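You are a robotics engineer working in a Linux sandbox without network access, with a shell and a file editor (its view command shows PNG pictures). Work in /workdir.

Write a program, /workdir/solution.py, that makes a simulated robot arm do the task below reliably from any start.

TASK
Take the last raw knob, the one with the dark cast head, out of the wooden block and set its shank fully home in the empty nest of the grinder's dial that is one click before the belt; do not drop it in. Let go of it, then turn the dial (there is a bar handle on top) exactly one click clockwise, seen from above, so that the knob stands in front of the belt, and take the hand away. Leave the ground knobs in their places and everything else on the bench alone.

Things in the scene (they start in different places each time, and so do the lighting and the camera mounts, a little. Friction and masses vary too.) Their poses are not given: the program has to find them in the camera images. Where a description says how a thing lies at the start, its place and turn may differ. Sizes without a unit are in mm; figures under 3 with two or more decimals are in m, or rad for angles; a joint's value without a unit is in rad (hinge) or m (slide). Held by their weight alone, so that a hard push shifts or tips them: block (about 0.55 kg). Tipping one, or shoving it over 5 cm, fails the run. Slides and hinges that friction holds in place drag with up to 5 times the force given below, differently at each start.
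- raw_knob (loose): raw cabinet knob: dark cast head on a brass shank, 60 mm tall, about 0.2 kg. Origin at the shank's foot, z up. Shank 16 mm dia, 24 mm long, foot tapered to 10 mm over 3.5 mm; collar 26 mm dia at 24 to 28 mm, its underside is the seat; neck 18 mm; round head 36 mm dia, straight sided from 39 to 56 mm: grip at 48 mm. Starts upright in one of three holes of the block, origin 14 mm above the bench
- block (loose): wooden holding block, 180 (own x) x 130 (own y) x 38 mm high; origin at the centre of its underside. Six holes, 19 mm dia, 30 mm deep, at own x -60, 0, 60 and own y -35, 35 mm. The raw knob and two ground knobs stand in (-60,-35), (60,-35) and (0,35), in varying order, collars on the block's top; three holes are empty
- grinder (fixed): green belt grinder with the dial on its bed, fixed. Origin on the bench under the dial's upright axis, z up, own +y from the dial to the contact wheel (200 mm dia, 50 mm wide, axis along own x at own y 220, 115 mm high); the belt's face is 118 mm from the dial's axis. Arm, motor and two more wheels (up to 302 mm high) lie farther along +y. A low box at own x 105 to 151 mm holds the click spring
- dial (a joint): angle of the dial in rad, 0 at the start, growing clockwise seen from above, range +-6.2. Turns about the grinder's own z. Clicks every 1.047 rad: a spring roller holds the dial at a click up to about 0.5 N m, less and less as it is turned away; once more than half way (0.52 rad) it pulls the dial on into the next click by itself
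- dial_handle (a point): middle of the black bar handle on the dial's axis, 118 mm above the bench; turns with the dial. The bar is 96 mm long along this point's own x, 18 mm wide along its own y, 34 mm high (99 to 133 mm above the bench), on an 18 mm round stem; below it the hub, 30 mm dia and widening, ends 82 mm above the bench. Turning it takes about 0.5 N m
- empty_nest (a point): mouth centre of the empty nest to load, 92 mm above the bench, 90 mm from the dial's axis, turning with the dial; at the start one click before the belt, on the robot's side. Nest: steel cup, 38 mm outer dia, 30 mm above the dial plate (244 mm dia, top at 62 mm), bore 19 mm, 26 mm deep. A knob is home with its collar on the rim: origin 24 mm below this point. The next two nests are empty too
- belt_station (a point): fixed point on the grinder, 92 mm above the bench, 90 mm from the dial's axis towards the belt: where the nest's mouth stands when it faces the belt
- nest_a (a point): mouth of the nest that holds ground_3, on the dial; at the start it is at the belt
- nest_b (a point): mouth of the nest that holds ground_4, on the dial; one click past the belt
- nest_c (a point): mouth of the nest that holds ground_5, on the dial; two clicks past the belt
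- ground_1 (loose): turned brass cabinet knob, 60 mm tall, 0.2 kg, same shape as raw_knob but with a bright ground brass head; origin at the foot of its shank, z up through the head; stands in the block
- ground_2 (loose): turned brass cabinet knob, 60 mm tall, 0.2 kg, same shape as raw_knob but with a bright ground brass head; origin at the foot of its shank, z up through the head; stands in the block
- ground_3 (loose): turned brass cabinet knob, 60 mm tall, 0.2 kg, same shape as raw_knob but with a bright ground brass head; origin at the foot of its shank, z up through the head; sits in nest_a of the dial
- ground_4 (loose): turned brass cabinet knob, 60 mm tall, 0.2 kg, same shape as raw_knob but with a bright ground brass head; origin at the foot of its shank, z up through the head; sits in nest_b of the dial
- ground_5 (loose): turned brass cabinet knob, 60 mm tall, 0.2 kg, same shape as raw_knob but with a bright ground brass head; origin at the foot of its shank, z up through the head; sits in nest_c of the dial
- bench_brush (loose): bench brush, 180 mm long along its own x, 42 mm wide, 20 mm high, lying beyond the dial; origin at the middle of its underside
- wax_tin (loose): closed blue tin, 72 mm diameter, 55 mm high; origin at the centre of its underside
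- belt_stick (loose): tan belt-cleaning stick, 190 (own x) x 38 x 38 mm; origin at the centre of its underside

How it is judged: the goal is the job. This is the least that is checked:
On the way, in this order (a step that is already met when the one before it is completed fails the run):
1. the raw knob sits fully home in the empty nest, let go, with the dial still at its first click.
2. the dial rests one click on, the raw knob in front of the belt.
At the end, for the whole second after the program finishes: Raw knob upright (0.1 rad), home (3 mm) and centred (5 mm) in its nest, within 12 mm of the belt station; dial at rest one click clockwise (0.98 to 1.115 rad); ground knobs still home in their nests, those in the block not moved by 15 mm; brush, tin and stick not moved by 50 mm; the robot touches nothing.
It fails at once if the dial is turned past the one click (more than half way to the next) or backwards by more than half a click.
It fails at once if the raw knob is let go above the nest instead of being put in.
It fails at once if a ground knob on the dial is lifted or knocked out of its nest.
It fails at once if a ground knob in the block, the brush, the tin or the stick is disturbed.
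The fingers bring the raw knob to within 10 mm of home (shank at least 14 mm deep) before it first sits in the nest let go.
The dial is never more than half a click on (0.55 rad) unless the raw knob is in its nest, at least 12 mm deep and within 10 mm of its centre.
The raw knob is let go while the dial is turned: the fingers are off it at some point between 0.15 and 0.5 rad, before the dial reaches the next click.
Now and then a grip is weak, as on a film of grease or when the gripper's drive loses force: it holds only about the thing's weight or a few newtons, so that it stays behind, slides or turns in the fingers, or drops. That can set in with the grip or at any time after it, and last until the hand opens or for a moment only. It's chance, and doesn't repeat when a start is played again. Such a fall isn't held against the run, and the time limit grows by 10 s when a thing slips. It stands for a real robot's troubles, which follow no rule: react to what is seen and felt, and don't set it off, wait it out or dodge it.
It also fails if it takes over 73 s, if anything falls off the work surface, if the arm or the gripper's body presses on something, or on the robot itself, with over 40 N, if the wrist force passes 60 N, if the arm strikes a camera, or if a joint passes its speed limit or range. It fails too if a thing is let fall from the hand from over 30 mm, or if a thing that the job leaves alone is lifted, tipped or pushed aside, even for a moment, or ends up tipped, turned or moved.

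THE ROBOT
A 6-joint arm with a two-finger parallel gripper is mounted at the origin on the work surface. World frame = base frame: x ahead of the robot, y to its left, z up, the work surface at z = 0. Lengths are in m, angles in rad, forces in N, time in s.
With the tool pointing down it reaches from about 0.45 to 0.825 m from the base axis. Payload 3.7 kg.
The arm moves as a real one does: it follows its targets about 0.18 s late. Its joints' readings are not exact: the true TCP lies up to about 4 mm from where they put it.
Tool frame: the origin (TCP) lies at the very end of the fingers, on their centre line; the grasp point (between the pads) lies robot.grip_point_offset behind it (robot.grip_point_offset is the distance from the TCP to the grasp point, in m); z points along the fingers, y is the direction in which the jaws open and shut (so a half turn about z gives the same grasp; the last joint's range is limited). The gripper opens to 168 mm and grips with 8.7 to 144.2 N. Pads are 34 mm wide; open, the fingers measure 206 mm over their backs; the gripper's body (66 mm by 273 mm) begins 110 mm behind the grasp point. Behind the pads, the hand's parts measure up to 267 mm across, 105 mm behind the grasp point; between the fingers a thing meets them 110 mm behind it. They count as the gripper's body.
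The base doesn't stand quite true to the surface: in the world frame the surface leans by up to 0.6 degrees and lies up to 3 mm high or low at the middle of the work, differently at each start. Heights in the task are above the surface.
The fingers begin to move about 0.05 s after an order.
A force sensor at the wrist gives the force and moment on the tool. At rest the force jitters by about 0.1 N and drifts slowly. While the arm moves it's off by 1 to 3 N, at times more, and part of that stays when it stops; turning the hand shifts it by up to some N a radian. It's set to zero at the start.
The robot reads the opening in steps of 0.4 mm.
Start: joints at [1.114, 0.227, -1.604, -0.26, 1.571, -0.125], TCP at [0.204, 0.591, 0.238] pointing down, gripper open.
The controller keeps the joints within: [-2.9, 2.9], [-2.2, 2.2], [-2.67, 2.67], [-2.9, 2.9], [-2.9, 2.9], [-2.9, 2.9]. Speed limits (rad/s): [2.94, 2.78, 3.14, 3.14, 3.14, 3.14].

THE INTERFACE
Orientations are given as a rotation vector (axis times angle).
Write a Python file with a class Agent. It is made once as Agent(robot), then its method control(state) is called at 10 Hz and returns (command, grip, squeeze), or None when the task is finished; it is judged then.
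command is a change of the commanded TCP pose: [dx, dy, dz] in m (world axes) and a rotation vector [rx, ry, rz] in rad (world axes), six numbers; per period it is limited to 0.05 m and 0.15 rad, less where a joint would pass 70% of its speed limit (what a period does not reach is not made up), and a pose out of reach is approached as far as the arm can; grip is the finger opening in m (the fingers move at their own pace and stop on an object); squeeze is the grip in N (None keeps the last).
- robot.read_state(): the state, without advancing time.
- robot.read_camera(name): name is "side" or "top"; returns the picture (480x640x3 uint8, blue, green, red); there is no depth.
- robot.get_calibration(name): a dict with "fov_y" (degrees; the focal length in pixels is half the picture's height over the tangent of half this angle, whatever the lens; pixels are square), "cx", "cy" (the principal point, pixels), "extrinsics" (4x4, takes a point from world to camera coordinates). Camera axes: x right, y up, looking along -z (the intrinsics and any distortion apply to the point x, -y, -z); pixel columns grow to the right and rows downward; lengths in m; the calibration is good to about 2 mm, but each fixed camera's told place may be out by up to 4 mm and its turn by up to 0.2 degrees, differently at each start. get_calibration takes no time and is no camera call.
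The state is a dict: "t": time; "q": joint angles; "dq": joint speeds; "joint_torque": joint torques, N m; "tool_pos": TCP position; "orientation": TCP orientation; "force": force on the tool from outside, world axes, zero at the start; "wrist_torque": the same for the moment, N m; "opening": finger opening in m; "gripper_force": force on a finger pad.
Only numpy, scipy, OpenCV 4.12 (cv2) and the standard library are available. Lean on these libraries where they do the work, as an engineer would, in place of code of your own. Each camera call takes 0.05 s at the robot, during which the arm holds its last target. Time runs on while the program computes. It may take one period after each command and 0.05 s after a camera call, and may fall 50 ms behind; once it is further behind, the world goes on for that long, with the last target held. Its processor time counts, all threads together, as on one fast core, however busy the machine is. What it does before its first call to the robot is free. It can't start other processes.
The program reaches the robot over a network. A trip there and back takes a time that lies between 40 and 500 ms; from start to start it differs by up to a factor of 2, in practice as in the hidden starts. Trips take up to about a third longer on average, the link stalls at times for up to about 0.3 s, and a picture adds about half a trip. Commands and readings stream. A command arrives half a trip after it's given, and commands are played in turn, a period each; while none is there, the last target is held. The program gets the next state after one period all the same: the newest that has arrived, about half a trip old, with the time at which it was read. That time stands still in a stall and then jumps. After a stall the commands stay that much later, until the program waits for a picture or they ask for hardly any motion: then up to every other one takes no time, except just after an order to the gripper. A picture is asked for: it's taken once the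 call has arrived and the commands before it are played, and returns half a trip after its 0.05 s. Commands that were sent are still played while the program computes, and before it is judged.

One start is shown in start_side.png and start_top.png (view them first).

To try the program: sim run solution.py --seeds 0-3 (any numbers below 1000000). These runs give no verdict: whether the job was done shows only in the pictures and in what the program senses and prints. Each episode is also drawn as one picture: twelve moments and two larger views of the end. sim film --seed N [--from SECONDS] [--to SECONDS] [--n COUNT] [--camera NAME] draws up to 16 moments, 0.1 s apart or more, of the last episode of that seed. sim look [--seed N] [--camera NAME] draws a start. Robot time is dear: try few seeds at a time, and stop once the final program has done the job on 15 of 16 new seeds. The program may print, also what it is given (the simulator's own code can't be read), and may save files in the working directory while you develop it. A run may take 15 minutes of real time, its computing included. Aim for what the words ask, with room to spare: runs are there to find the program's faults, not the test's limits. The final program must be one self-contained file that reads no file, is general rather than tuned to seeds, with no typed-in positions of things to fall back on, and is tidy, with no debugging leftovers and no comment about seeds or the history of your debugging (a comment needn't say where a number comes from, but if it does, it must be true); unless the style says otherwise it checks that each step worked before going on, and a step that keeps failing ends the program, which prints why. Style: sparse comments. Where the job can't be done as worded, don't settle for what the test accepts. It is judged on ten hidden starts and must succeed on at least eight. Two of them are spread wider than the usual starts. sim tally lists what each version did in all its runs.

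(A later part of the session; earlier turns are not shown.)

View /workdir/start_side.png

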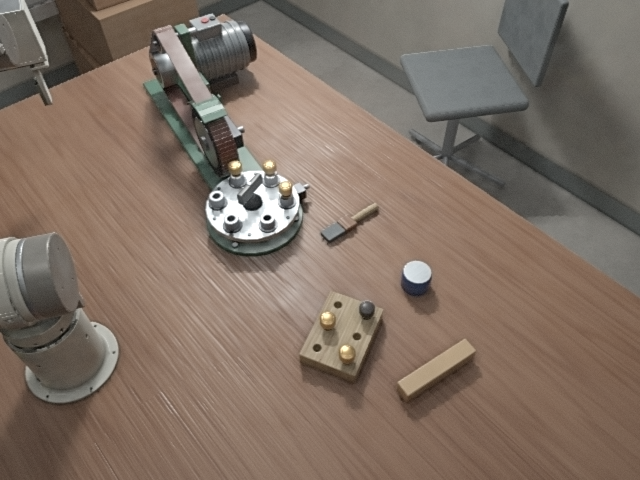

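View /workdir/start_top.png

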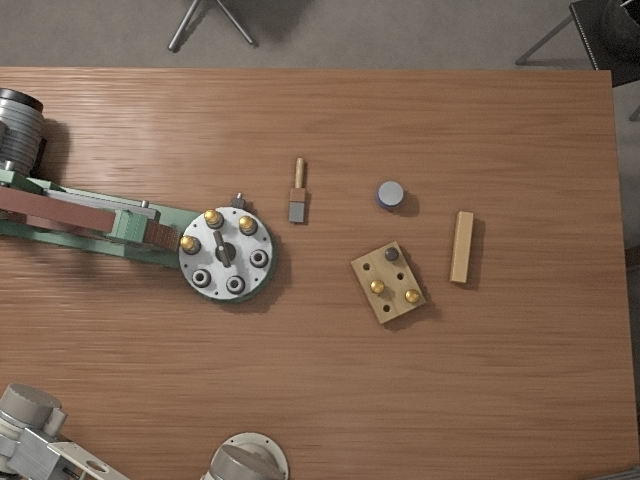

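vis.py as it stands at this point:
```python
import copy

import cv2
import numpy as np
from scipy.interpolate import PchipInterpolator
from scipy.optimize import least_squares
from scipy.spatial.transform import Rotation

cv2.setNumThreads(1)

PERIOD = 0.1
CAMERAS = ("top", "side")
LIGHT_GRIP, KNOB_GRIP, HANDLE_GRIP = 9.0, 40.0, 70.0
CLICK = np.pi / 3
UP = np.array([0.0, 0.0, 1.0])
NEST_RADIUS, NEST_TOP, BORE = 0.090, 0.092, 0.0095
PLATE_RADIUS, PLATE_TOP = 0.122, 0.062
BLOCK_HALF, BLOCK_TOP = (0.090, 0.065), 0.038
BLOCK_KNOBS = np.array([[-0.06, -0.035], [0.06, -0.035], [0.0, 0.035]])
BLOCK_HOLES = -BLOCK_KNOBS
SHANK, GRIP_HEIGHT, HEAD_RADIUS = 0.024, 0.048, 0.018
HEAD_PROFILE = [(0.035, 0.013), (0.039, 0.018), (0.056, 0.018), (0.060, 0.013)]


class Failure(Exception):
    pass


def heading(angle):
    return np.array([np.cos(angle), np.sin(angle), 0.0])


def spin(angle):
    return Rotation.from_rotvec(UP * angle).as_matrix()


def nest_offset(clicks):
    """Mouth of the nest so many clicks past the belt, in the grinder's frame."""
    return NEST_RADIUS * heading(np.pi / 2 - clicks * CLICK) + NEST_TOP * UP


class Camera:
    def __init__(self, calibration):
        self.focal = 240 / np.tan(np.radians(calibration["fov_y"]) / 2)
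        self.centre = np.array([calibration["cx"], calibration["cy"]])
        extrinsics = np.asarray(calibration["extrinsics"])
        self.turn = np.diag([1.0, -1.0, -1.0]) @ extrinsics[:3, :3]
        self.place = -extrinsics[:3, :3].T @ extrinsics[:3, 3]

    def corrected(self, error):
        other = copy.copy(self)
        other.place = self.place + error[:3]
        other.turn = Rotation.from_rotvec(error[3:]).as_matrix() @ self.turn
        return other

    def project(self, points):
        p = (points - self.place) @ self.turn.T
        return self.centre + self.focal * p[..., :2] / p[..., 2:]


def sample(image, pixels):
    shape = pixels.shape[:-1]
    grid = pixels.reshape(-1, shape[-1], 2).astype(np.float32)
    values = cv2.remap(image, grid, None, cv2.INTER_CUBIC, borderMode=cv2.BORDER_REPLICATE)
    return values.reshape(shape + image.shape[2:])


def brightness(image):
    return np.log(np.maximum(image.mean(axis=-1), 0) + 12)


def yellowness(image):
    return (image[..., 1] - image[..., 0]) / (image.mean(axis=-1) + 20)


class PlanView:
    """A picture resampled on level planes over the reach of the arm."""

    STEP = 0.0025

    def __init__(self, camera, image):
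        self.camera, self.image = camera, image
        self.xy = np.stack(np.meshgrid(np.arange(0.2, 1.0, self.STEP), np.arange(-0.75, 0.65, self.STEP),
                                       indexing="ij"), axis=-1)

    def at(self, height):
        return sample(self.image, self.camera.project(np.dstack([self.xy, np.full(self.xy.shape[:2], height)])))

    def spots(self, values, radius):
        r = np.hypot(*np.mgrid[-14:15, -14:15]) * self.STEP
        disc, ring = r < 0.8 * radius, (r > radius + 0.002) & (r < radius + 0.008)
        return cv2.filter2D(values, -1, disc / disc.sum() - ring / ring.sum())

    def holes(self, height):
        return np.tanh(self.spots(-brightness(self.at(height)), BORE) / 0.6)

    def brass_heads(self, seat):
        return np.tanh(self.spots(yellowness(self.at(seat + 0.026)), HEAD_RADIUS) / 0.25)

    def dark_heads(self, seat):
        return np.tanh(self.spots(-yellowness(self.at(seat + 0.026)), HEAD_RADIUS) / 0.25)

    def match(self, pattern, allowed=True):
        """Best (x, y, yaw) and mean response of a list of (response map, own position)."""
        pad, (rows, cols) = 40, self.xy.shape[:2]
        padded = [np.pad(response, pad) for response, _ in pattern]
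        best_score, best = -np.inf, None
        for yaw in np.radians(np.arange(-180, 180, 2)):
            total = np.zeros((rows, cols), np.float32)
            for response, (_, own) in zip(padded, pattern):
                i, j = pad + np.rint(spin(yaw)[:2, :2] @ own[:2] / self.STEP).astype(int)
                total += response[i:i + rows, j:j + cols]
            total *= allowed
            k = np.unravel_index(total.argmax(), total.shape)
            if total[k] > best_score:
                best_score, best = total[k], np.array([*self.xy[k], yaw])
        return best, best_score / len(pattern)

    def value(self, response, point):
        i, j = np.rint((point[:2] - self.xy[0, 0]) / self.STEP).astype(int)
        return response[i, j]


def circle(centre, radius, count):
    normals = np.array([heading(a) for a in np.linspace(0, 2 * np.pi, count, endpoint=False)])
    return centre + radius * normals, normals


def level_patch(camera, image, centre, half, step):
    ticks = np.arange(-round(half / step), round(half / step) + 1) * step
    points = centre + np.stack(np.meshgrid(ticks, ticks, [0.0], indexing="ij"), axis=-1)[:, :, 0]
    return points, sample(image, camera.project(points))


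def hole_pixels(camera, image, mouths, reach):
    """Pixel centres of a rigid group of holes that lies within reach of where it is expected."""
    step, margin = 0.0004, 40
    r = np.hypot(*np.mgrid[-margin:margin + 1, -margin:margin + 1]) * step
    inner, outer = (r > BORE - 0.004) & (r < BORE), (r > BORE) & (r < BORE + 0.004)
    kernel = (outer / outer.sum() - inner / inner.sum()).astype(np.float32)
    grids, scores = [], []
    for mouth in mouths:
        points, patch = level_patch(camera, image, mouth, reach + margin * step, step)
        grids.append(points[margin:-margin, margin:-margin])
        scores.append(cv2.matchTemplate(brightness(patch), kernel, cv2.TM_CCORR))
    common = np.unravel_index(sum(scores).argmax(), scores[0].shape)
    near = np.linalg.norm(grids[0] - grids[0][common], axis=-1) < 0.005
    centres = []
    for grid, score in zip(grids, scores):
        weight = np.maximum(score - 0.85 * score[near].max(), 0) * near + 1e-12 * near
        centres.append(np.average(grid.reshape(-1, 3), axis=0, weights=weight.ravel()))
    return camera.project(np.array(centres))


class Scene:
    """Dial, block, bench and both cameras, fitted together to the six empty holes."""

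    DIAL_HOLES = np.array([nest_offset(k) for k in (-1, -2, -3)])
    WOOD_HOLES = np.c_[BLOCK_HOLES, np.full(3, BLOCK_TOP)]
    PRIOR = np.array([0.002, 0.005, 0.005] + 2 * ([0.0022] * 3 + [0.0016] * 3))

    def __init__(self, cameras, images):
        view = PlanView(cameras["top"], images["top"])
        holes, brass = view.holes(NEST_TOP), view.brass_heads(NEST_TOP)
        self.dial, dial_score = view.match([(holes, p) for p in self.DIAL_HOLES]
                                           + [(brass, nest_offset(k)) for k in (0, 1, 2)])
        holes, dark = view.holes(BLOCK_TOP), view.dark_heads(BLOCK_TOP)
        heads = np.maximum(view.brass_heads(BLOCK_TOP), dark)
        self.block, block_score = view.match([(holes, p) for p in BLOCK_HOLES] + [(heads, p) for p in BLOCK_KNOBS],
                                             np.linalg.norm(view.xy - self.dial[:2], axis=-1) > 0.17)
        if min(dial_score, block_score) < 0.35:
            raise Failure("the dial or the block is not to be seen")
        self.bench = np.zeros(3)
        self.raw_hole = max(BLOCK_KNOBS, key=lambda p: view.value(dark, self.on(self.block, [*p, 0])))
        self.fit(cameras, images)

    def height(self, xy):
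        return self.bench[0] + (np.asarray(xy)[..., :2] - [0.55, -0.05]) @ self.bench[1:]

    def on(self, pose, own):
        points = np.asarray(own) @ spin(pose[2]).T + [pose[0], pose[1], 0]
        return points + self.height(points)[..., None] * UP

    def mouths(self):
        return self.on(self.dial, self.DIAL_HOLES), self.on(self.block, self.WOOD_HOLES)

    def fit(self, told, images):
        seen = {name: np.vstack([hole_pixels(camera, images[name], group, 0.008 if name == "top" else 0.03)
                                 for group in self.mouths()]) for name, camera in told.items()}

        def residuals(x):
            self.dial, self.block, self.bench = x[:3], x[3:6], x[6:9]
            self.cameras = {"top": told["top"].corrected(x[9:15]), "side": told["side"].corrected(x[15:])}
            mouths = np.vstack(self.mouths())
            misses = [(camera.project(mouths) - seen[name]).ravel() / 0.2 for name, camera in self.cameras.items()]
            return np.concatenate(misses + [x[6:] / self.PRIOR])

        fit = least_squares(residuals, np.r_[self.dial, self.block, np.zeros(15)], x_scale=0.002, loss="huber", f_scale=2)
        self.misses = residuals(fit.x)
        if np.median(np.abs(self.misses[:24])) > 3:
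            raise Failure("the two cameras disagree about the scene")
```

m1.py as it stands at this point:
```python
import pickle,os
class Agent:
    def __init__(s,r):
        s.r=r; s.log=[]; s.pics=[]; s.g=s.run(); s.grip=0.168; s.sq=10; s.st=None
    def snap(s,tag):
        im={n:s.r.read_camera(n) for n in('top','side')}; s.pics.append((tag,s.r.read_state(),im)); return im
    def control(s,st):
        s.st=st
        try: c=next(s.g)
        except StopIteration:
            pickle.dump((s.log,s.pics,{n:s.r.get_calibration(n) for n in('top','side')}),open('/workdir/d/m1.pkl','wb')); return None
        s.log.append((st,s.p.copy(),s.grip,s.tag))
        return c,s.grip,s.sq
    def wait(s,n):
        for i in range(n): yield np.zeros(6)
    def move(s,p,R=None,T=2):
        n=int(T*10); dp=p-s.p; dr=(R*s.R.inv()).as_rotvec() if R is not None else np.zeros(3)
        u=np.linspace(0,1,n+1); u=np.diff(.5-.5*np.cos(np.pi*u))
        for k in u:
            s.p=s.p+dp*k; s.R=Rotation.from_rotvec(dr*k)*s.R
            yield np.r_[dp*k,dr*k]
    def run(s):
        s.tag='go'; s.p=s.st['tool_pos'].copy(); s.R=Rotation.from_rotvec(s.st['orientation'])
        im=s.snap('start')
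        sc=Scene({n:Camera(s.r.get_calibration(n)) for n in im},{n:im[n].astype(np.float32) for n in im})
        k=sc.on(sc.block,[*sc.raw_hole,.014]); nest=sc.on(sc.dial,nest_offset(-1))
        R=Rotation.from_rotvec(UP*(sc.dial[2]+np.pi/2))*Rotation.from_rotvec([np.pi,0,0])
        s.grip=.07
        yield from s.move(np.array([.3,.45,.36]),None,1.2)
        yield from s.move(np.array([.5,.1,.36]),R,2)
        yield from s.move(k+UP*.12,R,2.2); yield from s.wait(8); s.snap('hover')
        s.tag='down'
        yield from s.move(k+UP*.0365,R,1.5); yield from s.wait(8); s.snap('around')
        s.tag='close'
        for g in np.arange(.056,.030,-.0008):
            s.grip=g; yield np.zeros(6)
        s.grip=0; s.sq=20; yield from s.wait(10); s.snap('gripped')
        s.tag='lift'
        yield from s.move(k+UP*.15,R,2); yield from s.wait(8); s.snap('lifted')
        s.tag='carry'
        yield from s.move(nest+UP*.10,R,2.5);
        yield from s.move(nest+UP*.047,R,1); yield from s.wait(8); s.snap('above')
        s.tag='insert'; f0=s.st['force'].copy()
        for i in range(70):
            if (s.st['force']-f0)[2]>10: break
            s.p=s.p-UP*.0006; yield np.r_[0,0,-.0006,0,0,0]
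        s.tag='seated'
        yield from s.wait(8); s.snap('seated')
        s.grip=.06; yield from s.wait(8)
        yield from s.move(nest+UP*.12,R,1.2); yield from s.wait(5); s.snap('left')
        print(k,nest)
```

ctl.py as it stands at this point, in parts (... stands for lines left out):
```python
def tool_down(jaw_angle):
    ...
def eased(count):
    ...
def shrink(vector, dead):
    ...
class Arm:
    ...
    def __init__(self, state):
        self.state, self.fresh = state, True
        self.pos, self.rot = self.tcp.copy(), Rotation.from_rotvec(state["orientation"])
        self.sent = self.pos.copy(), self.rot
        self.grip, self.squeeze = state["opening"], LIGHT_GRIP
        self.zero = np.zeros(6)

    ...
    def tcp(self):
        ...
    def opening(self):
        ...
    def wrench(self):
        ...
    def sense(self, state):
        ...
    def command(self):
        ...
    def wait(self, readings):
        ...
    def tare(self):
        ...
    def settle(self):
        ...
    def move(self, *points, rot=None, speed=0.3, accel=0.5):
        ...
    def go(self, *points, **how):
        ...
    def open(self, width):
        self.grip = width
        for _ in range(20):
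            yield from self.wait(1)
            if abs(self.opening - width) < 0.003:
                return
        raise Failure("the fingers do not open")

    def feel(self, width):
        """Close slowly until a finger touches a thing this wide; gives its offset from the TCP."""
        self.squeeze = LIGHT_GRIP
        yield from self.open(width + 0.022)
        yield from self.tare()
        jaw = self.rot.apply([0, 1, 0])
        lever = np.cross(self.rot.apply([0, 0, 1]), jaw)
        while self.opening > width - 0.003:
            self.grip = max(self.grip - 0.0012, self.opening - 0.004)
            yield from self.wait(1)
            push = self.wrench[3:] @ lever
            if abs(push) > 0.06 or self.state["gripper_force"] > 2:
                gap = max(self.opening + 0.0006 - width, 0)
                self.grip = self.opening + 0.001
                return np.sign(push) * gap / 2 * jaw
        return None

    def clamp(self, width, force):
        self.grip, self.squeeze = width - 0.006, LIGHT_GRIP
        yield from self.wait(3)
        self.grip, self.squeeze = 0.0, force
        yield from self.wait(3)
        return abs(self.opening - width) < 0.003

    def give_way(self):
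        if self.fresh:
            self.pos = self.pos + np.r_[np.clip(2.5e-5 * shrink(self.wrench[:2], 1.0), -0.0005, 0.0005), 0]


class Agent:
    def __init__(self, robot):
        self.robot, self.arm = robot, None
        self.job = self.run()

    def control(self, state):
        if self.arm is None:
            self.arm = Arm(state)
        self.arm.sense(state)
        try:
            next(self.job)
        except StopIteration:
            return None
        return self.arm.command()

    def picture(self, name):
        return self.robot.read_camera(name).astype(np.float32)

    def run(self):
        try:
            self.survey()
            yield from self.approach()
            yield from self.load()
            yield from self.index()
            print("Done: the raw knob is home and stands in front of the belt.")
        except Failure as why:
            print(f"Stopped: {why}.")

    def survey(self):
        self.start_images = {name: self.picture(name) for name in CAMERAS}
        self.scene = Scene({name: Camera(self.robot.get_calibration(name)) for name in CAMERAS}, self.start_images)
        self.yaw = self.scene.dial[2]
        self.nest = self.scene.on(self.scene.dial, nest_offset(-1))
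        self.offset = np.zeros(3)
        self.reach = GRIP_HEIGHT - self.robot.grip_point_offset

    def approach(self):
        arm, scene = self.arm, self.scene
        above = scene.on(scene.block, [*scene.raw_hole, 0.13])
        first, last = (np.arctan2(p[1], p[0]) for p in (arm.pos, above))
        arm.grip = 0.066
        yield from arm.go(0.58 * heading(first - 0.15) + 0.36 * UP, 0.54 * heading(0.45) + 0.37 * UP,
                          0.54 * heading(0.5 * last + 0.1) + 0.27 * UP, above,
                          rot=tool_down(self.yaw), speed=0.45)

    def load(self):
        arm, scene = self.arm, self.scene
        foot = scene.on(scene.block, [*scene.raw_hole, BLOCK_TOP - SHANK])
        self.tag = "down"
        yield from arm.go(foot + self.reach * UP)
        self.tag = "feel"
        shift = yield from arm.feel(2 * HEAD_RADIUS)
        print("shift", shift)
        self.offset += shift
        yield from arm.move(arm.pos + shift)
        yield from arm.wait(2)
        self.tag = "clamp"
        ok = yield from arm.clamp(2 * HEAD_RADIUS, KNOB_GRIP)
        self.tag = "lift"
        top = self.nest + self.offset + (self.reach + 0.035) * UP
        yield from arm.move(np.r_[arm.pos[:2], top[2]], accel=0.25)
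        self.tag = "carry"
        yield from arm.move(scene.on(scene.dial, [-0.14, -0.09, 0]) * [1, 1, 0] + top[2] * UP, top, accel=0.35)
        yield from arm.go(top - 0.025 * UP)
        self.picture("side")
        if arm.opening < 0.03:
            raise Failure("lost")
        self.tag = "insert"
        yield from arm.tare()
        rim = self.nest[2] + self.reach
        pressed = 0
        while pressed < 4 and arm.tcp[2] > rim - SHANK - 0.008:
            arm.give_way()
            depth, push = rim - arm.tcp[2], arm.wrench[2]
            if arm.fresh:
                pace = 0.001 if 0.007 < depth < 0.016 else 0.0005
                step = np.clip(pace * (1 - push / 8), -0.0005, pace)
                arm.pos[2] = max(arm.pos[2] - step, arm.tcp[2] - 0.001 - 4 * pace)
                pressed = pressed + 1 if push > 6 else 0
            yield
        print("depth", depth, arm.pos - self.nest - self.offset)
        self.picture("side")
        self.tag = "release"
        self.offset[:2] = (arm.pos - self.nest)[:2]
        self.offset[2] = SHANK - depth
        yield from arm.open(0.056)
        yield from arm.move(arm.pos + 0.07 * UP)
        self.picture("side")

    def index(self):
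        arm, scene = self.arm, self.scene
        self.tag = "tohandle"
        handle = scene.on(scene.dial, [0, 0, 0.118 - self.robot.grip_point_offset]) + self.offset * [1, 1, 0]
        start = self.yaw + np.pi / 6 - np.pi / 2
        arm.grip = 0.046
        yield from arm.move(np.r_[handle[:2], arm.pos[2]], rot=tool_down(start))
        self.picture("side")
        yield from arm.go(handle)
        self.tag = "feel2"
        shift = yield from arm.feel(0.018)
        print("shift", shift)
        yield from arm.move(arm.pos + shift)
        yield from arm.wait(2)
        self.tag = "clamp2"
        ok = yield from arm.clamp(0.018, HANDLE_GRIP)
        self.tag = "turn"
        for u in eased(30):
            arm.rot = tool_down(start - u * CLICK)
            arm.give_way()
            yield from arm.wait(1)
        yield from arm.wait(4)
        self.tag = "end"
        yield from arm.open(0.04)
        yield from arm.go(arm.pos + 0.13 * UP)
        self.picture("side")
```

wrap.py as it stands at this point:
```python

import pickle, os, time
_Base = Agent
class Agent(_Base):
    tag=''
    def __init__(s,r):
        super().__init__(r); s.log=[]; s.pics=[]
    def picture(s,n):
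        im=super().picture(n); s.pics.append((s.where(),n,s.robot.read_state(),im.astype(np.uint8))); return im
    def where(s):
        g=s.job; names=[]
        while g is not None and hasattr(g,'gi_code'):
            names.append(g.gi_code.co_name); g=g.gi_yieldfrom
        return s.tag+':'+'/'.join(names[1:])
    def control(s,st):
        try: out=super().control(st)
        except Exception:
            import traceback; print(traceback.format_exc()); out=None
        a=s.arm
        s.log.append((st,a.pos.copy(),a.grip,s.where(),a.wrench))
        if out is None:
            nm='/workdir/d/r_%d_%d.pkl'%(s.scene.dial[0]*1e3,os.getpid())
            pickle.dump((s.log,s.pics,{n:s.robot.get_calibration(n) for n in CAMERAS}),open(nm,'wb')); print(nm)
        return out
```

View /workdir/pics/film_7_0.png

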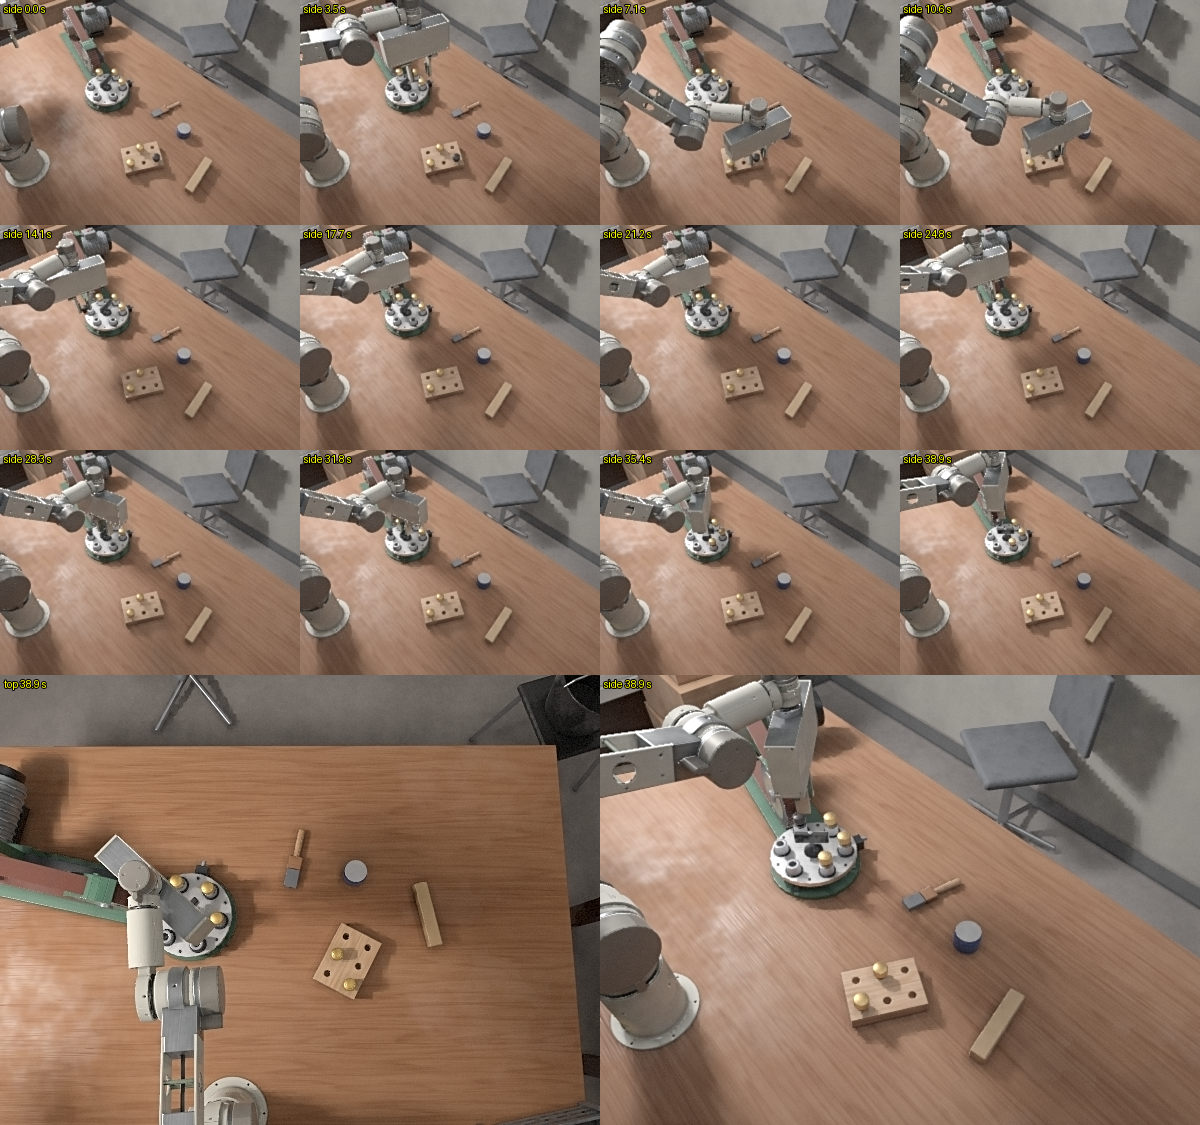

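```bash
cd /workdir; cat > c.py <<'E'
import pickle,sys
from vis import *
rows=[]
for f in sys.argv[1:]:
    log,pics,cal=pickle.load(open(f,'rb'))
    sc=Scene({n:Camera(cal[n]) for n in cal},{n:im.astype(np.float32) for _,n,_,im in pics[:2]})
    row=[]
    for tag,n,st,im in pics[2:]:
        cam=sc.cameras[n]; c=(cam.project(sc.on(sc.dial,[-.04,.03,.11]))-40).astype(int)
        row.append(cv2.resize(im[c[1]:c[1]+80,c[0]:c[0]+80],None,fx=4.5,fy=4.5,interpolation=cv2.INTER_CUBIC))
    rows.append(np.hstack((row+[row[0]*0]*5)[:5]))
cv2.imwrite('pics/z.png',np.vstack(rows))
E
python3 c.py d/r_*
```

View /workdir/pics/z.png

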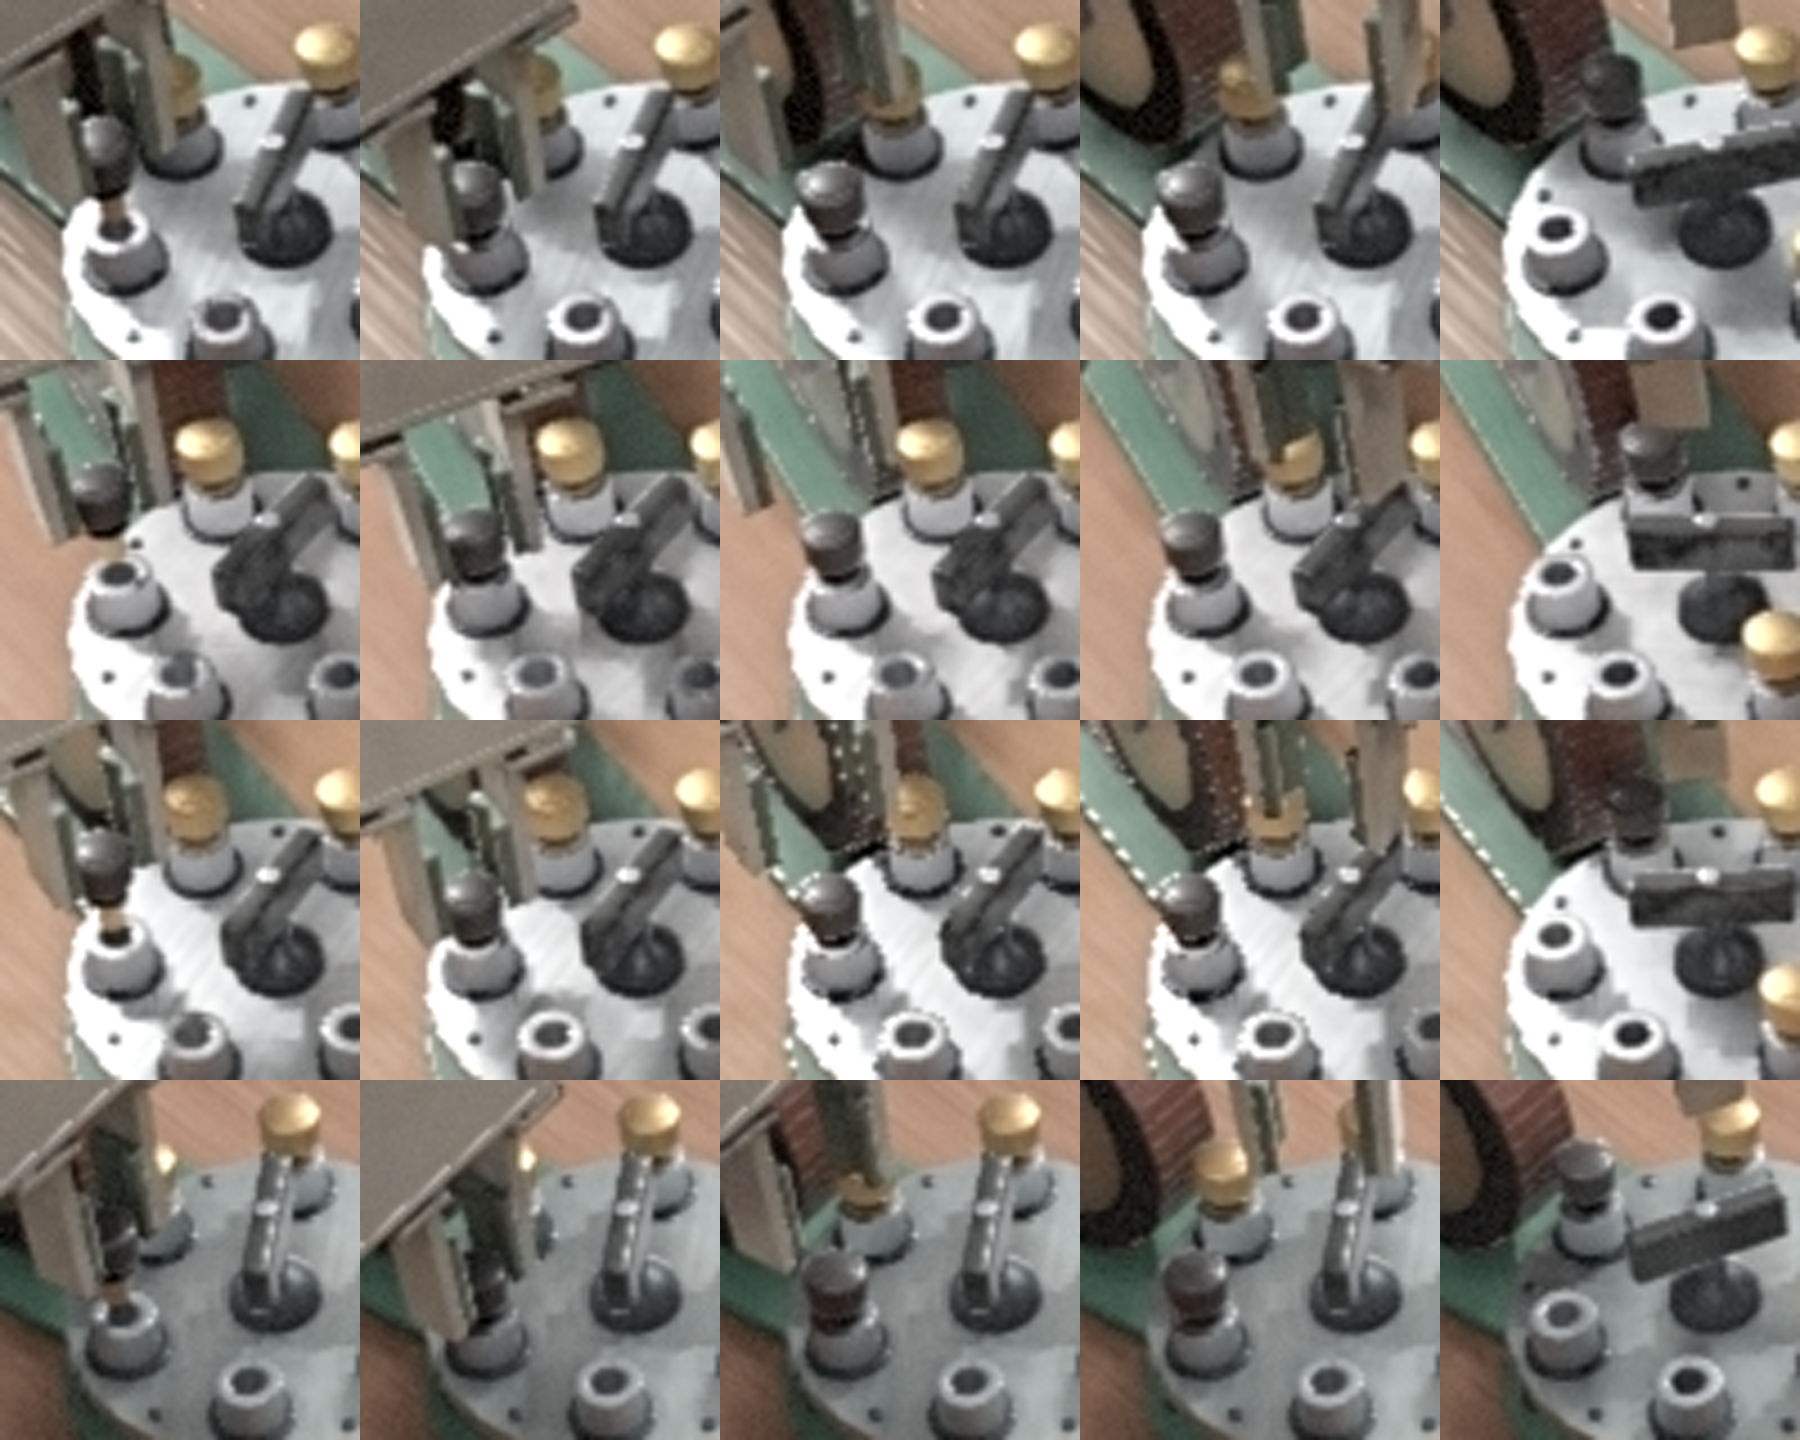

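```bash
cd /workdir; python3 - <<'E'
s=open('vis.py').read()
a=s.index('def hole_pixels'); b=s.index('class Scene')
s=s[:a]+'''def hole_scores(camera, image, mouth, reach):
    """Level grid of places round the mouth, and how much each looks like the centre of a hole."""
    step, margin = 0.0004, 40
    r = np.hypot(*np.mgrid[-margin:margin + 1, -margin:margin + 1]) * step
    inner, outer = (r > BORE - 0.004) & (r < BORE), (r > BORE) & (r < BORE + 0.004)
    kernel = (outer / outer.sum() - inner / inner.sum()).astype(np.float32)
    points, patch = level_patch(camera, image, mouth, reach + margin * step, step)
    return points[margin:-margin, margin:-margin], cv2.matchTemplate(brightness(patch), kernel, cv2.TM_CCORR)


def hole_pixels(camera, image, mouths, reach):
    """Pixel centres of a rigid group of holes that lies within reach of where it is expected."""
    grids, scores = zip(*(hole_scores(camera, image, mouth, reach) for mouth in mouths))
    common = np.unravel_index(sum(scores).argmax(), scores[0].shape)
    near = np.linalg.norm(grids[0] - grids[0][common], axis=-1) < 0.005
    centres = []
    for grid, score in zip(grids, scores):
        weight = np.maximum(score[near] - 0.85 * score[near].max(), 1e-12)
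        centres.append(np.average(grid[near], axis=0, weights=weight))
    return camera.project(np.array(centres))


'''+s[b:]
s=s.replace('''class PlanView:''','''def warmth(image):
    return (image[..., 2] - image[..., 0]) / (image.mean(axis=-1) + 20)


class PlanView:''')
s+='''
    def station(self, clicks):
        return self.on(self.dial, nest_offset(clicks))

    def emptiness(self, side_image, clicks):
        return hole_scores(self.cameras["side"], side_image, self.station(clicks), 0.003)[1].max()

    def brassiness(self, side_image, clicks, low, high):
        """Strongest brass colour on the axis of a nest, between two heights over its rim."""
        axis = self.station(clicks) + np.linspace(low, high, 12)[:, None] * UP
        pixels = self.cameras["side"].project(axis)[:, None] + [[-1, 0], [0, 0], [1, 0]]
        return warmth(sample(side_image, pixels).mean(axis=1)).max()
'''
open('vis.py','w').write(s)
E
cat > c2.py <<'E'
import pickle,sys
from vis import *
for f in sys.argv[1:]:
    log,pics,cal=pickle.load(open(f,'rb'))
    sc=Scene({n:Camera(cal[n]) for n in cal},{n:im.astype(np.float32) for _,n,_,im in pics[:2]})
    print(f,sc.dial.round(2))
    for tag,n,st,im in pics[1:]:
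        if n!='side': continue
        im=im.astype(np.float32)
        print('  %-28s'%tag[:28],'empty',np.round([sc.emptiness(im,k) for k in(0,-1,-2,-3)],2),'shank %.2f'%sc.brassiness(im,-1,-.008,.012),'brass',np.round([sc.brassiness(im,k,.02,.035) for k in(0,-1,3)],2))
E
python3 c2.py d/r_*; python3 - <<'E'
import pickle
from vis import *
log,pics,cal=pickle.load(open('/workdir/d/m1.pkl','rb'))
sc=Scene({n:Camera(cal[n]) for n in cal},{n:im.astype(np.float32) for n,im in pics[0][2].items()})
for tag,st,im in pics[-3:]: print(tag,sc.brassiness(im['side'].astype(np.float32),-1,-.008,.012))
E
```

```text
d/r_549_2563.pkl [0.55 0.02 0.04]
  :                            empty [0.15 0.84 0.82 0.88] shank -0.02 brass [ 0.43 -0.03 -0.02]
  carry:                       empty [0.03 0.77 0.61 0.87] shank 0.27 brass [ 0.27  0.46 -0.02]
  insert:                      empty [0.01 0.48 0.75 0.83] shank 0.08 brass [ 0.3   0.02 -0.02]
  release:                     empty [0.12 0.54 0.8  0.87] shank 0.14 brass [ 0.15  0.03 -0.02]
  tohandle:                    empty [0.14 0.56 0.8  0.83] shank 0.18 brass [ 0.37  0.03 -0.02]
  end:                         empty [0.36 0.86 1.02 0.26] shank -0.01 brass [ 0.04 -0.03  0.38]
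d/r_557_2558.pkl [ 0.56  0.13 -0.21]
  :                            empty [0.13 0.65 0.65 0.78] shank -0.00 brass [0.4  0.01 0.03]
  carry:                       empty [0.13 0.65 0.43 0.61] shank 0.18 brass [0.4  0.48 0.04]
  insert:                      empty [0.12 0.4  0.41 0.43] shank 0.09 brass [0.43 0.08 0.03]
  release:                     empty [0.13 0.55 0.45 0.66] shank 0.13 brass [0.4  0.08 0.03]
  tohandle:                    empty [0.14 0.55 0.64 0.71] shank 0.12 brass [0.32 0.08 0.03]
  end:                         empty [0.41 0.69 0.87 0.15] shank -0.00 brass [0.06 0.01 0.38]
d/r_630_2564.pkl [ 0.63  0.03 -0.18]
  :                            empty [0.15 0.86 0.72 0.82] shank -0.00 brass [ 0.44 -0.01  0.01]
  carry:                       empty [0.14 0.76 0.48 0.8 ] shank 0.27 brass [0.45 0.44 0.01]
  insert:                      empty [0.15 0.53 0.67 0.7 ] shank 0.11 brass [0.45 0.05 0.01]
  release:                     empty [0.15 0.65 0.72 0.82] shank 0.16 brass [0.44 0.06 0.01]
  tohandle:                    empty [0.16 0.65 0.74 0.66] shank 0.16 brass [0.46 0.06 0.01]
  end:                         empty [0.33 0.71 0.93 0.21] shank -0.00 brass [ 0.08 -0.    0.41]
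d/r_633_2559.pkl [0.63 0.04 0.2 ]
  :                            empty [0.19 0.67 0.65 0.83] shank -0.04 brass [ 0.42  0.01 -0.03]
  carry:                       empty [0.06 0.6  0.61 0.83] shank 0.21 brass [ 0.14  0.29 -0.03]
  insert:                      empty [0.05 0.36 0.6  0.83] shank 0.07 brass [ 0.17  0.05 -0.03]
  release:                     empty [0.16 0.31 0.62 0.83] shank 0.15 brass [ 0.27  0.05 -0.03]
  tohandle:                    empty [0.17 0.32 0.6  0.82] shank 0.14 brass [ 0.41  0.05 -0.03]
  end:                         empty [0.37 0.53 0.85 0.26] shank -0.04 brass [0.05 0.   0.4 ]
above 0.25845656
seated 0.2811282
left 0.12882692
```

```bash
cd /workdir; cat > c3.py <<'E'
import pickle,sys
from vis import *
np.set_printoptions(linewidth=200)
Z=np.arange(-15,45,3)
def pr(tag,sc,im): print('%-10s'%tag[:10],' '.join('%3d'%(100*sc.brassiness(im.astype(np.float32),-1,z/1e3,z/1e3)) for z in Z))
print(' '*10,' '.join('%3d'%z for z in Z))
for f in sys.argv[1:]:
    log,pics,cal=pickle.load(open(f,'rb'))
    sc=Scene({n:Camera(cal[n]) for n in cal},{n:im.astype(np.float32) for _,n,_,im in pics[:2]})
    for tag,n,st,im in pics[2:5]: pr(tag,sc,im)
log,pics,cal=pickle.load(open('/workdir/d/m1.pkl','rb'))
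sc=Scene({n:Camera(cal[n]) for n in cal},{n:im.astype(np.float32) for n,im in pics[0][2].items()})
for tag,st,im in pics[-3:]: pr(tag,sc,im['side'])
E
python3 c3.py d/r_*
```

```text
           -15 -12  -9  -6  -3   0   3   6   9  12  15  18  21  24  27  30  33  36  39  42
carry:       0  -1  -1   0   2   8  14  19  23  26  29  26  25  36  44  25  17  14  14  14
insert:      2   3   4   8   4   4   6   7   7   6   5   3   2   1   1   1   0   0   0   0
release:     2   3   7  14   8   9  12  12  11  10   9   4   2   1   1   0   0   0   0   0
carry:       0  -1  -1  -2  -1   0   6  14  16  18  23  25  25  23  26  42  41  21  15  14
insert:      0   0   0   2   8   6   6   8   8   8   8   8   7   5   3   3   2   2   2   1
release:     0   0   0   5  12   8   9  10  11  12  12  10   7   4   3   3   2   2   2   1
carry:       0   0   1   5  15  25  26  23  25  26  27  25  26  38  39  20  16  17  16  15
insert:      0   1   2   8   7   7   9   9  10   9   8   6   4   4   4   3   2   2   2   2
release:     0   1   4  15  11   9  11  12  13  11  10   7   5   4   4   3   3   3   3   2
carry:      -2  -3  -5  -6  -4   0   6  14  17  21  24  25  22  21  27  23  10   8   9   7
insert:     -1   0   0   1   4   4   6   6   6   7   6   4   3   4   3   3   3   4   4   4
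release:     0   1   5  12  10  10  13  14  14  14  10   5   4   3   2   3   3   2   3   2
above       -1  -2  -3  -3   1   9  18  19  23  25  27  25  23  36  31  19  16  15  13  10
seated       1   4  12  20  21  21  22  21  22  28  29  15   9  11   8   7   7   6   5   4
left        -2   0   2   7   7   7  10  12  12  11   8   5   3   3   3   3   2   2   3   2
```

```bash
cd /workdir; python3 - <<'E'
s=open('ctl.py').read()
a=s.index('    def feel('); 
s=s[:a]+'''    def feel(self, width):
        """Close slowly until a finger touches a thing this wide; gives its offset from the TCP."""
        self.squeeze = LIGHT_GRIP
        yield from self.open(width + FEEL_ROOM)
        yield from self.tare()
        lever = self.rot.apply([-1, 0, 0])
        while self.opening > width - 0.003:
            self.grip = max(self.grip - 0.0012, self.opening - 0.004)
            yield from self.wait(1)
            push = self.wrench[3:] @ lever
            if abs(push) > 0.06 or self.state["gripper_force"] > 2:
                self.grip = self.opening + 0.001
                return np.sign(push) * max(self.opening + 0.0003 - width, 0) / 2 * self.rot.apply([0, 1, 0])
        return None

    def clamp(self, width, force):
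        self.grip, self.squeeze = 0.0, LIGHT_GRIP
        for _ in range(12):
            yield from self.wait(1)
            if self.opening < width + 0.001:
                break
        self.squeeze = force
        yield from self.wait(3)
        return abs(self.opening - width) < 0.003 and self.state["gripper_force"] > LIGHT_GRIP / 2

    def press(self, slow_zones, lowest):
        """Go down, giving way sideways, until something bears the hand firmly or the lowest height is reached."""
        yield from self.tare()
        borne = []
        for _ in range(150):
            height, force = self.tcp[2], self.wrench[:3]
            borne = borne + [height] if force[2] > 0.65 * SEAT_FORCE else []
            patience = 3 if height < slow_zones[-1][1] else 9
            if height < lowest or (len(borne) >= patience and borne[-patience] - height < 0.0004):
                return
            slow = force[2] > 3 or any(low < height < high for low, high in slow_zones)
            pace = 0.0005 if slow else 0.0013
            step = np.clip(pace * (1 - force[2] / SEAT_FORCE), -0.0005, pace)
            aside = np.clip(2.5e-5 * shrink(force[:2], 1.0), -0.0002, 0.0002)
            self.pos = np.r_[self.pos[:2] + aside, max(self.pos[2] - step, height - 0.001 - 4 * pace)]
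            yield from self.wait(1)

    def twist(self, angle, width):
        """Turn a held bar about the vertical, letting its axle lead the hand; False if the bar forces the jaws."""
        start, phase = self.rot, 0.0
        for _ in range(90):
            ease = np.clip((22 - np.linalg.norm(self.wrench[:2])) / 12, 0.15, 1)
            phase += ease / 32
            self.rot = Rotation.from_rotvec(UP * angle * (0.5 - 0.5 * np.cos(np.pi * min(phase, 1)))) * start
            self.pos = self.pos + 0.3 * (self.tcp - self.sag - self.pos) * [1, 1, 0]
            yield from self.wait(1)
            if self.opening > width + 0.005:
                return False
            if phase > 1.12:
                return True
        return False


class Agent:
    def __init__(self, robot):
        self.robot, self.arm = robot, None
        self.job = self.run()

    def control(self, state):
        if self.arm is None:
            self.arm = Arm(state)
        self.arm.sense(state)
        try:
            next(self.job)
        except StopIteration:
            return None
        return self.arm.command()

    def picture(self, name):
        return self.robot.read_camera(name).astype(np.float32)

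    def run(self):
        try:
            self.survey()
            yield from self.load()
            yield from self.index()
            print("Done: the raw knob is home and stands in front of the belt.")
        except Failure as why:
            print(f"Stopped: {why}.")

    def survey(self):
        cameras = {name: Camera(self.robot.get_calibration(name)) for name in CAMERAS}
        self.scene = Scene(cameras, {name: self.picture(name) for name in CAMERAS})
        self.yaw = self.scene.dial[2]
        self.jaw = min(self.yaw, 0) - 0.15
        self.nest = self.scene.station(-1)
        self.offset = np.zeros(3)
        self.tcp_height = GRIP_HEIGHT - self.robot.grip_point_offset

    def load(self):
        arm, scene = self.arm, self.scene
        foot = scene.on(scene.block, [*scene.raw_hole, BLOCK_TOP - SHANK])
        first, last = (np.arctan2(p[1], p[0]) for p in (arm.pos, foot))
        arm.grip = 2 * HEAD_RADIUS + FEEL_ROOM
        yield from arm.go(0.58 * heading(first - 0.15) + 0.36 * UP, 0.54 * heading(0.45) + 0.37 * UP,
                          0.54 * heading(0.5 * last + 0.1) + 0.27 * UP, foot + 0.10 * UP,
                          rot=tool_down(self.jaw), speed=0.45)
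        try:
            yield from self.pick_upright(foot)
            yield from self.holding(self.carry())
            yield from self.holding(self.insert())
        except Slipped as why:
            print(f"{arm.state['t']:.1f} s: {why}")
            yield from self.park()
            for _ in range(3):
                for name in CAMERAS:
                    self.picture(name)
                yield from arm.wait(10)
            raise Failure("lost")
        yield from arm.open(0.056)
        yield from arm.move(arm.pos + 0.07 * UP)

    def park(self):
        arm = self.arm
        arm.grip = 2 * HEAD_RADIUS + FEEL_ROOM
        yield from arm.move(np.r_[arm.pos[:2], 0.3])
        yield from arm.go(0.55 * heading(0.3) + 0.36 * UP, 0.55 * heading(0.75) + 0.38 * UP, speed=0.45)

    def holding(self, steps):
        for _ in steps:
            yield
            if abs(self.arm.opening - 2 * HEAD_RADIUS) > 0.004:
                raise Slipped("the knob slipped from the fingers")

    def pick_upright(self, foot):
        arm = self.arm
        yield from arm.go(foot + self.offset + self.tcp_height * UP)
        shift = yield from arm.feel(2 * HEAD_RADIUS)
        if shift is None:
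            raise Slipped("the knob is not between the fingers")
        print("shift", shift.round(4))
        self.offset += shift
        yield from arm.move(arm.pos + shift)
        yield from arm.wait(2)
        if not (yield from arm.clamp(2 * HEAD_RADIUS, KNOB_GRIP)):
            raise Slipped("the grip on the knob does not hold")

    def carry(self):
        arm = self.arm
        above = self.nest + self.offset + (self.tcp_height + 0.03) * UP
        beside = self.scene.on(self.scene.dial, [-0.14, -0.09, 0])
        yield from arm.move(np.r_[arm.pos[:2], above[2]], accel=0.3)
        yield from arm.go(np.r_[beside[:2], above[2]], above, accel=0.4)

    def insert(self):
        arm = self.arm
        aim = self.nest + self.offset + self.tcp_height * UP
        rim = aim[2]
        home = rim - SHANK
        for along, across in SEARCH:
            if along or across:
                yield from arm.move(np.r_[arm.pos[:2], max(arm.tcp[2], rim) + 0.005])
                aside = along * heading(self.jaw + np.pi / 2) + across * heading(self.jaw)
                yield from arm.go(np.r_[(aim + aside)[:2], arm.pos[2]])
            yield from arm.press([(rim - 0.006, rim + 0.008), (home - 0.02, home + 0.008)], home - 0.01)
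            as_expected = abs(arm.tcp[2] - home) < 0.0055
            shank = self.scene.brassiness(self.picture("side"), -1, 0, 0.03)
            print("depth %.4f shank %.2f" % (rim - arm.tcp[2], shank), (arm.pos - aim).round(4))
            if shank < (0.26 if as_expected else 0.18):
                self.offset[:2] += (arm.pos - aim)[:2]
                return
        raise Failure("the shank does not go into the nest")

    def index(self):
        arm, scene = self.arm, self.scene
        handle = scene.on(scene.dial, [0, 0, HANDLE_HEIGHT - self.robot.grip_point_offset]) + self.offset * [1, 1, 0]
        jaw = self.yaw - CLICK
        unfelt = heading(self.jaw + np.pi / 2)
        for _ in range(3):
            arm.grip = HANDLE_WIDTH + FEEL_ROOM
            yield from arm.move(np.r_[handle[:2], arm.pos[2]], rot=tool_down(jaw))
            yield from arm.go(handle)
            shift = yield from arm.feel(HANDLE_WIDTH)
            if shift is None:
                raise Failure("the handle is not between the fingers")
            # Most of what is felt here stems from the direction that the touch on the knob left open.
            likely = unfelt * (shift @ unfelt) / ((unfelt @ heading(jaw)) ** 2 + 0.15)
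            handle = handle + shift + heading(jaw + np.pi / 2) * (likely @ heading(jaw + np.pi / 2))
            print("shift", shift.round(4), (handle - arm.pos).round(4))
            yield from arm.go(handle)
            arm.sag = arm.tcp - arm.pos
            if (yield from arm.clamp(HANDLE_WIDTH, HANDLE_GRIP)):
                yield from arm.twist(-CLICK, HANDLE_WIDTH)
            yield from arm.open(HANDLE_WIDTH + FEEL_ROOM)
            yield from arm.go(arm.pos + 0.14 * UP)
            image = self.picture("side")
            if scene.brassiness(image, 3, 0.02, 0.035) > 0.2:
                return
            print("The dial has not moved on; trying again.")
        raise Failure("the dial does not turn")
'''
s=s.replace("self.zero = np.zeros(6)","self.zero, self.sag = np.zeros(6), np.zeros(3)")
open('ctl.py','w').write(s)
s=open('vis.py').read()
s=s.replace("= 9.0, 40.0, 70.0\n","""= 9.0, 25.0, 50.0
SEAT_FORCE, FEEL_ROOM = 8.0, 0.028
SEARCH = 0.001 * np.array([(0, 0), (6, 0), (-6, 0), (0, 5), (0, -5), (12, 0), (-12, 0)])
HANDLE_HEIGHT, HANDLE_WIDTH = 0.118, 0.018
""").replace('''def heading''','''class Slipped(Exception):
    pass


def heading''')
s=s.replace('''        self.fit(cameras, images)
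''','''        self.fit(cameras, images)
        plate = self.on(self.dial, circle(PLATE_TOP * UP, 0.055, 24)[0])
        self.neutral = np.median(warmth(sample(images["side"], self.cameras["side"].project(plate))))
''').replace("pixels).mean(axis=1)).max()","pixels).mean(axis=1)).max() - self.neutral")
open('vis.py','w').write(s)
s=open('wrap.py').read()
s=s.replace("g=g.gi_yieldfrom","g=g.gi_yieldfrom or (g.gi_frame.f_locals.get('steps') if g.gi_frame else None)")
s=s.replace("names.append(g.gi_code.co_name); g=g.gi_yieldfrom or","names.append(g.gi_code.co_name); g=(None if g.gi_running else g.gi_yieldfrom) or")
s=s.replace("        a=s.arm\n","        a=s.arm; out=s.meddle(out,st)\n")+"    def meddle(s,out,st): return out\n"
open('wrap.py','w').write(s)
E
mkdir -p old; mv d/r_* old/; cat vis.py ctl.py wrap.py > dev.py; sim run dev.py --seeds 4-11
```

```text
seed 4: ran (42.78 s, 0.39 s of it while the program computed)
  peaks (forces smoothed over 0.04 s; joint_speed as a share of its limit): {'wrist_N': 28.97, 'joint_speed': 0.29}
  printed:
    shift [ 0. -0.  0.]
    depth 0.0244 shank 0.06 [-0.     -0.0006 -0.0264]
    shift [ 0.0002 -0.0005  0.    ] [-0.0001 -0.0006  0.    ]
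    Done: the raw knob is home and stands in front of the belt.
    /workdir/d/r_559_6168.pkl
seed 5: ran (39.21 s, 0.34 s of it while the program computed)
  peaks (forces smoothed over 0.04 s; joint_speed as a share of its limit): {'wrist_N': 22.55, 'joint_speed': 0.29}
  printed:
    shift [-0.0015  0.0004 -0.    ]
    depth 0.0225 shank 0.08 [-0.0004 -0.0006 -0.0246]
    shift [ 0.0003 -0.0006  0.    ] [-0.0001 -0.0008  0.    ]
    Done: the raw knob is home and stands in front of the belt.
    /workdir/d/r_516_6169.pkl
seed 6: ran (41.9 s, 0.34 s of it while the program computed)
  peaks (forces smoothed over 0.04 s; joint_speed as a share of its limit): {'wrist_N': 29.88, 'joint_speed': 0.32}
  printed:
    shift [-0.0025  0.0005 -0.    ]
    depth 0.0229 shank 0.07 [ 0.     -0.0008 -0.0248]
    shift [ 0.0006 -0.0011  0.    ] [-0.0002 -0.0015  0.    ]
    Done: the raw knob is home and stands in front of the belt.
    /workdir/d/r_551_6171.pkl
seed 7: ran (38.98 s, 0.33 s of it while the program computed)
  peaks (forces smoothed over 0.04 s; joint_speed as a share of its limit): {'wrist_N': 31.03, 'joint_speed': 0.29}
  printed:
    shift [-0.0005  0.0001 -0.    ]
    depth 0.0202 shank 0.07 [ 0.0001 -0.0001 -0.022 ]
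    shift [ 0.0006 -0.0015  0.    ] [-0.0003 -0.0019  0.    ]
    Done: the raw knob is home and stands in front of the belt.
    /workdir/d/r_537_6175.pkl
seed 8: ran (38.65 s, 0.35 s of it while the program computed)
  peaks (forces smoothed over 0.04 s; joint_speed as a share of its limit): {'wrist_N': 24.73, 'joint_speed': 0.31}
  printed:
    shift [-0.0023  0.0004 -0.    ]
    depth 0.0213 shank 0.15 [-0.0004 -0.0005 -0.0231]
    shift [-0.0008  0.001  -0.    ] [0.     0.0016 0.    ]
    Done: the raw knob is home and stands in front of the belt.
    /workdir/d/r_621_6751.pkl
seed 9: ran (36.73 s, 0.38 s of it while the program computed)
  peaks (forces smoothed over 0.04 s; joint_speed as a share of its limit): {'wrist_N': 20.61, 'joint_speed': 0.3}
  printed:
    shift [-0.0034  0.0005 -0.    ]
    depth 0.0247 shank 0.02 [ 0.0003 -0.0005 -0.0275]
    shift [ 0.0025 -0.0034  0.    ] [-0.0001 -0.0054  0.    ]
    Done: the raw knob is home and stands in front of the belt.
    /workdir/d/r_625_6755.pkl
seed 10: ran (37.68 s, 0.38 s of it while the program computed)
  peaks (forces smoothed over 0.04 s; joint_speed as a share of its limit): {'wrist_N': 19.39, 'joint_speed': 0.3}
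  printed:
    shift [-0.0005  0.0001 -0.    ]
    depth 0.0241 shank 0.14 [-0.0003 -0.0007 -0.026 ]
    shift [ 0.0011 -0.0029  0.    ] [-0.0007 -0.0036  0.    ]
    Done: the raw knob is home and stands in front of the belt.
    /workdir/d/r_577_6958.pkl
seed 11: ran (41.91 s, 0.34 s of it while the program computed)
  peaks (forces smoothed over 0.04 s; joint_speed as a share of its limit): {'wrist_N': 35.49, 'joint_speed': 0.34}
  printed:
    shift [-0.0004  0.0002 -0.    ]
    depth 0.0250 shank 0.04 [-0.      0.     -0.0272]
    shift [ 0.0002 -0.0005  0.    ] [-0.0001 -0.0006  0.    ]
    Done: the raw knob is home and stands in front of the belt.
    /workdir/d/r_488_7040.pkl
seed 4 drawn, picture: /workdir/pics/film_15_4.png
seed 5 drawn, picture: /workdir/pics/film_15_5.png
seed 6 drawn, picture: /workdir/pics/film_15_6.png
seed 7 drawn, picture: /workdir/pics/film_15_7.png
seed 8 drawn, picture: /workdir/pics/film_15_8.png
seed 9 drawn, picture: /workdir/pics/film_15_9.png
seed 10 drawn, picture: /workdir/pics/film_15_10.png
seed 11 drawn, picture: /workdir/pics/film_15_11.png
8 run
```

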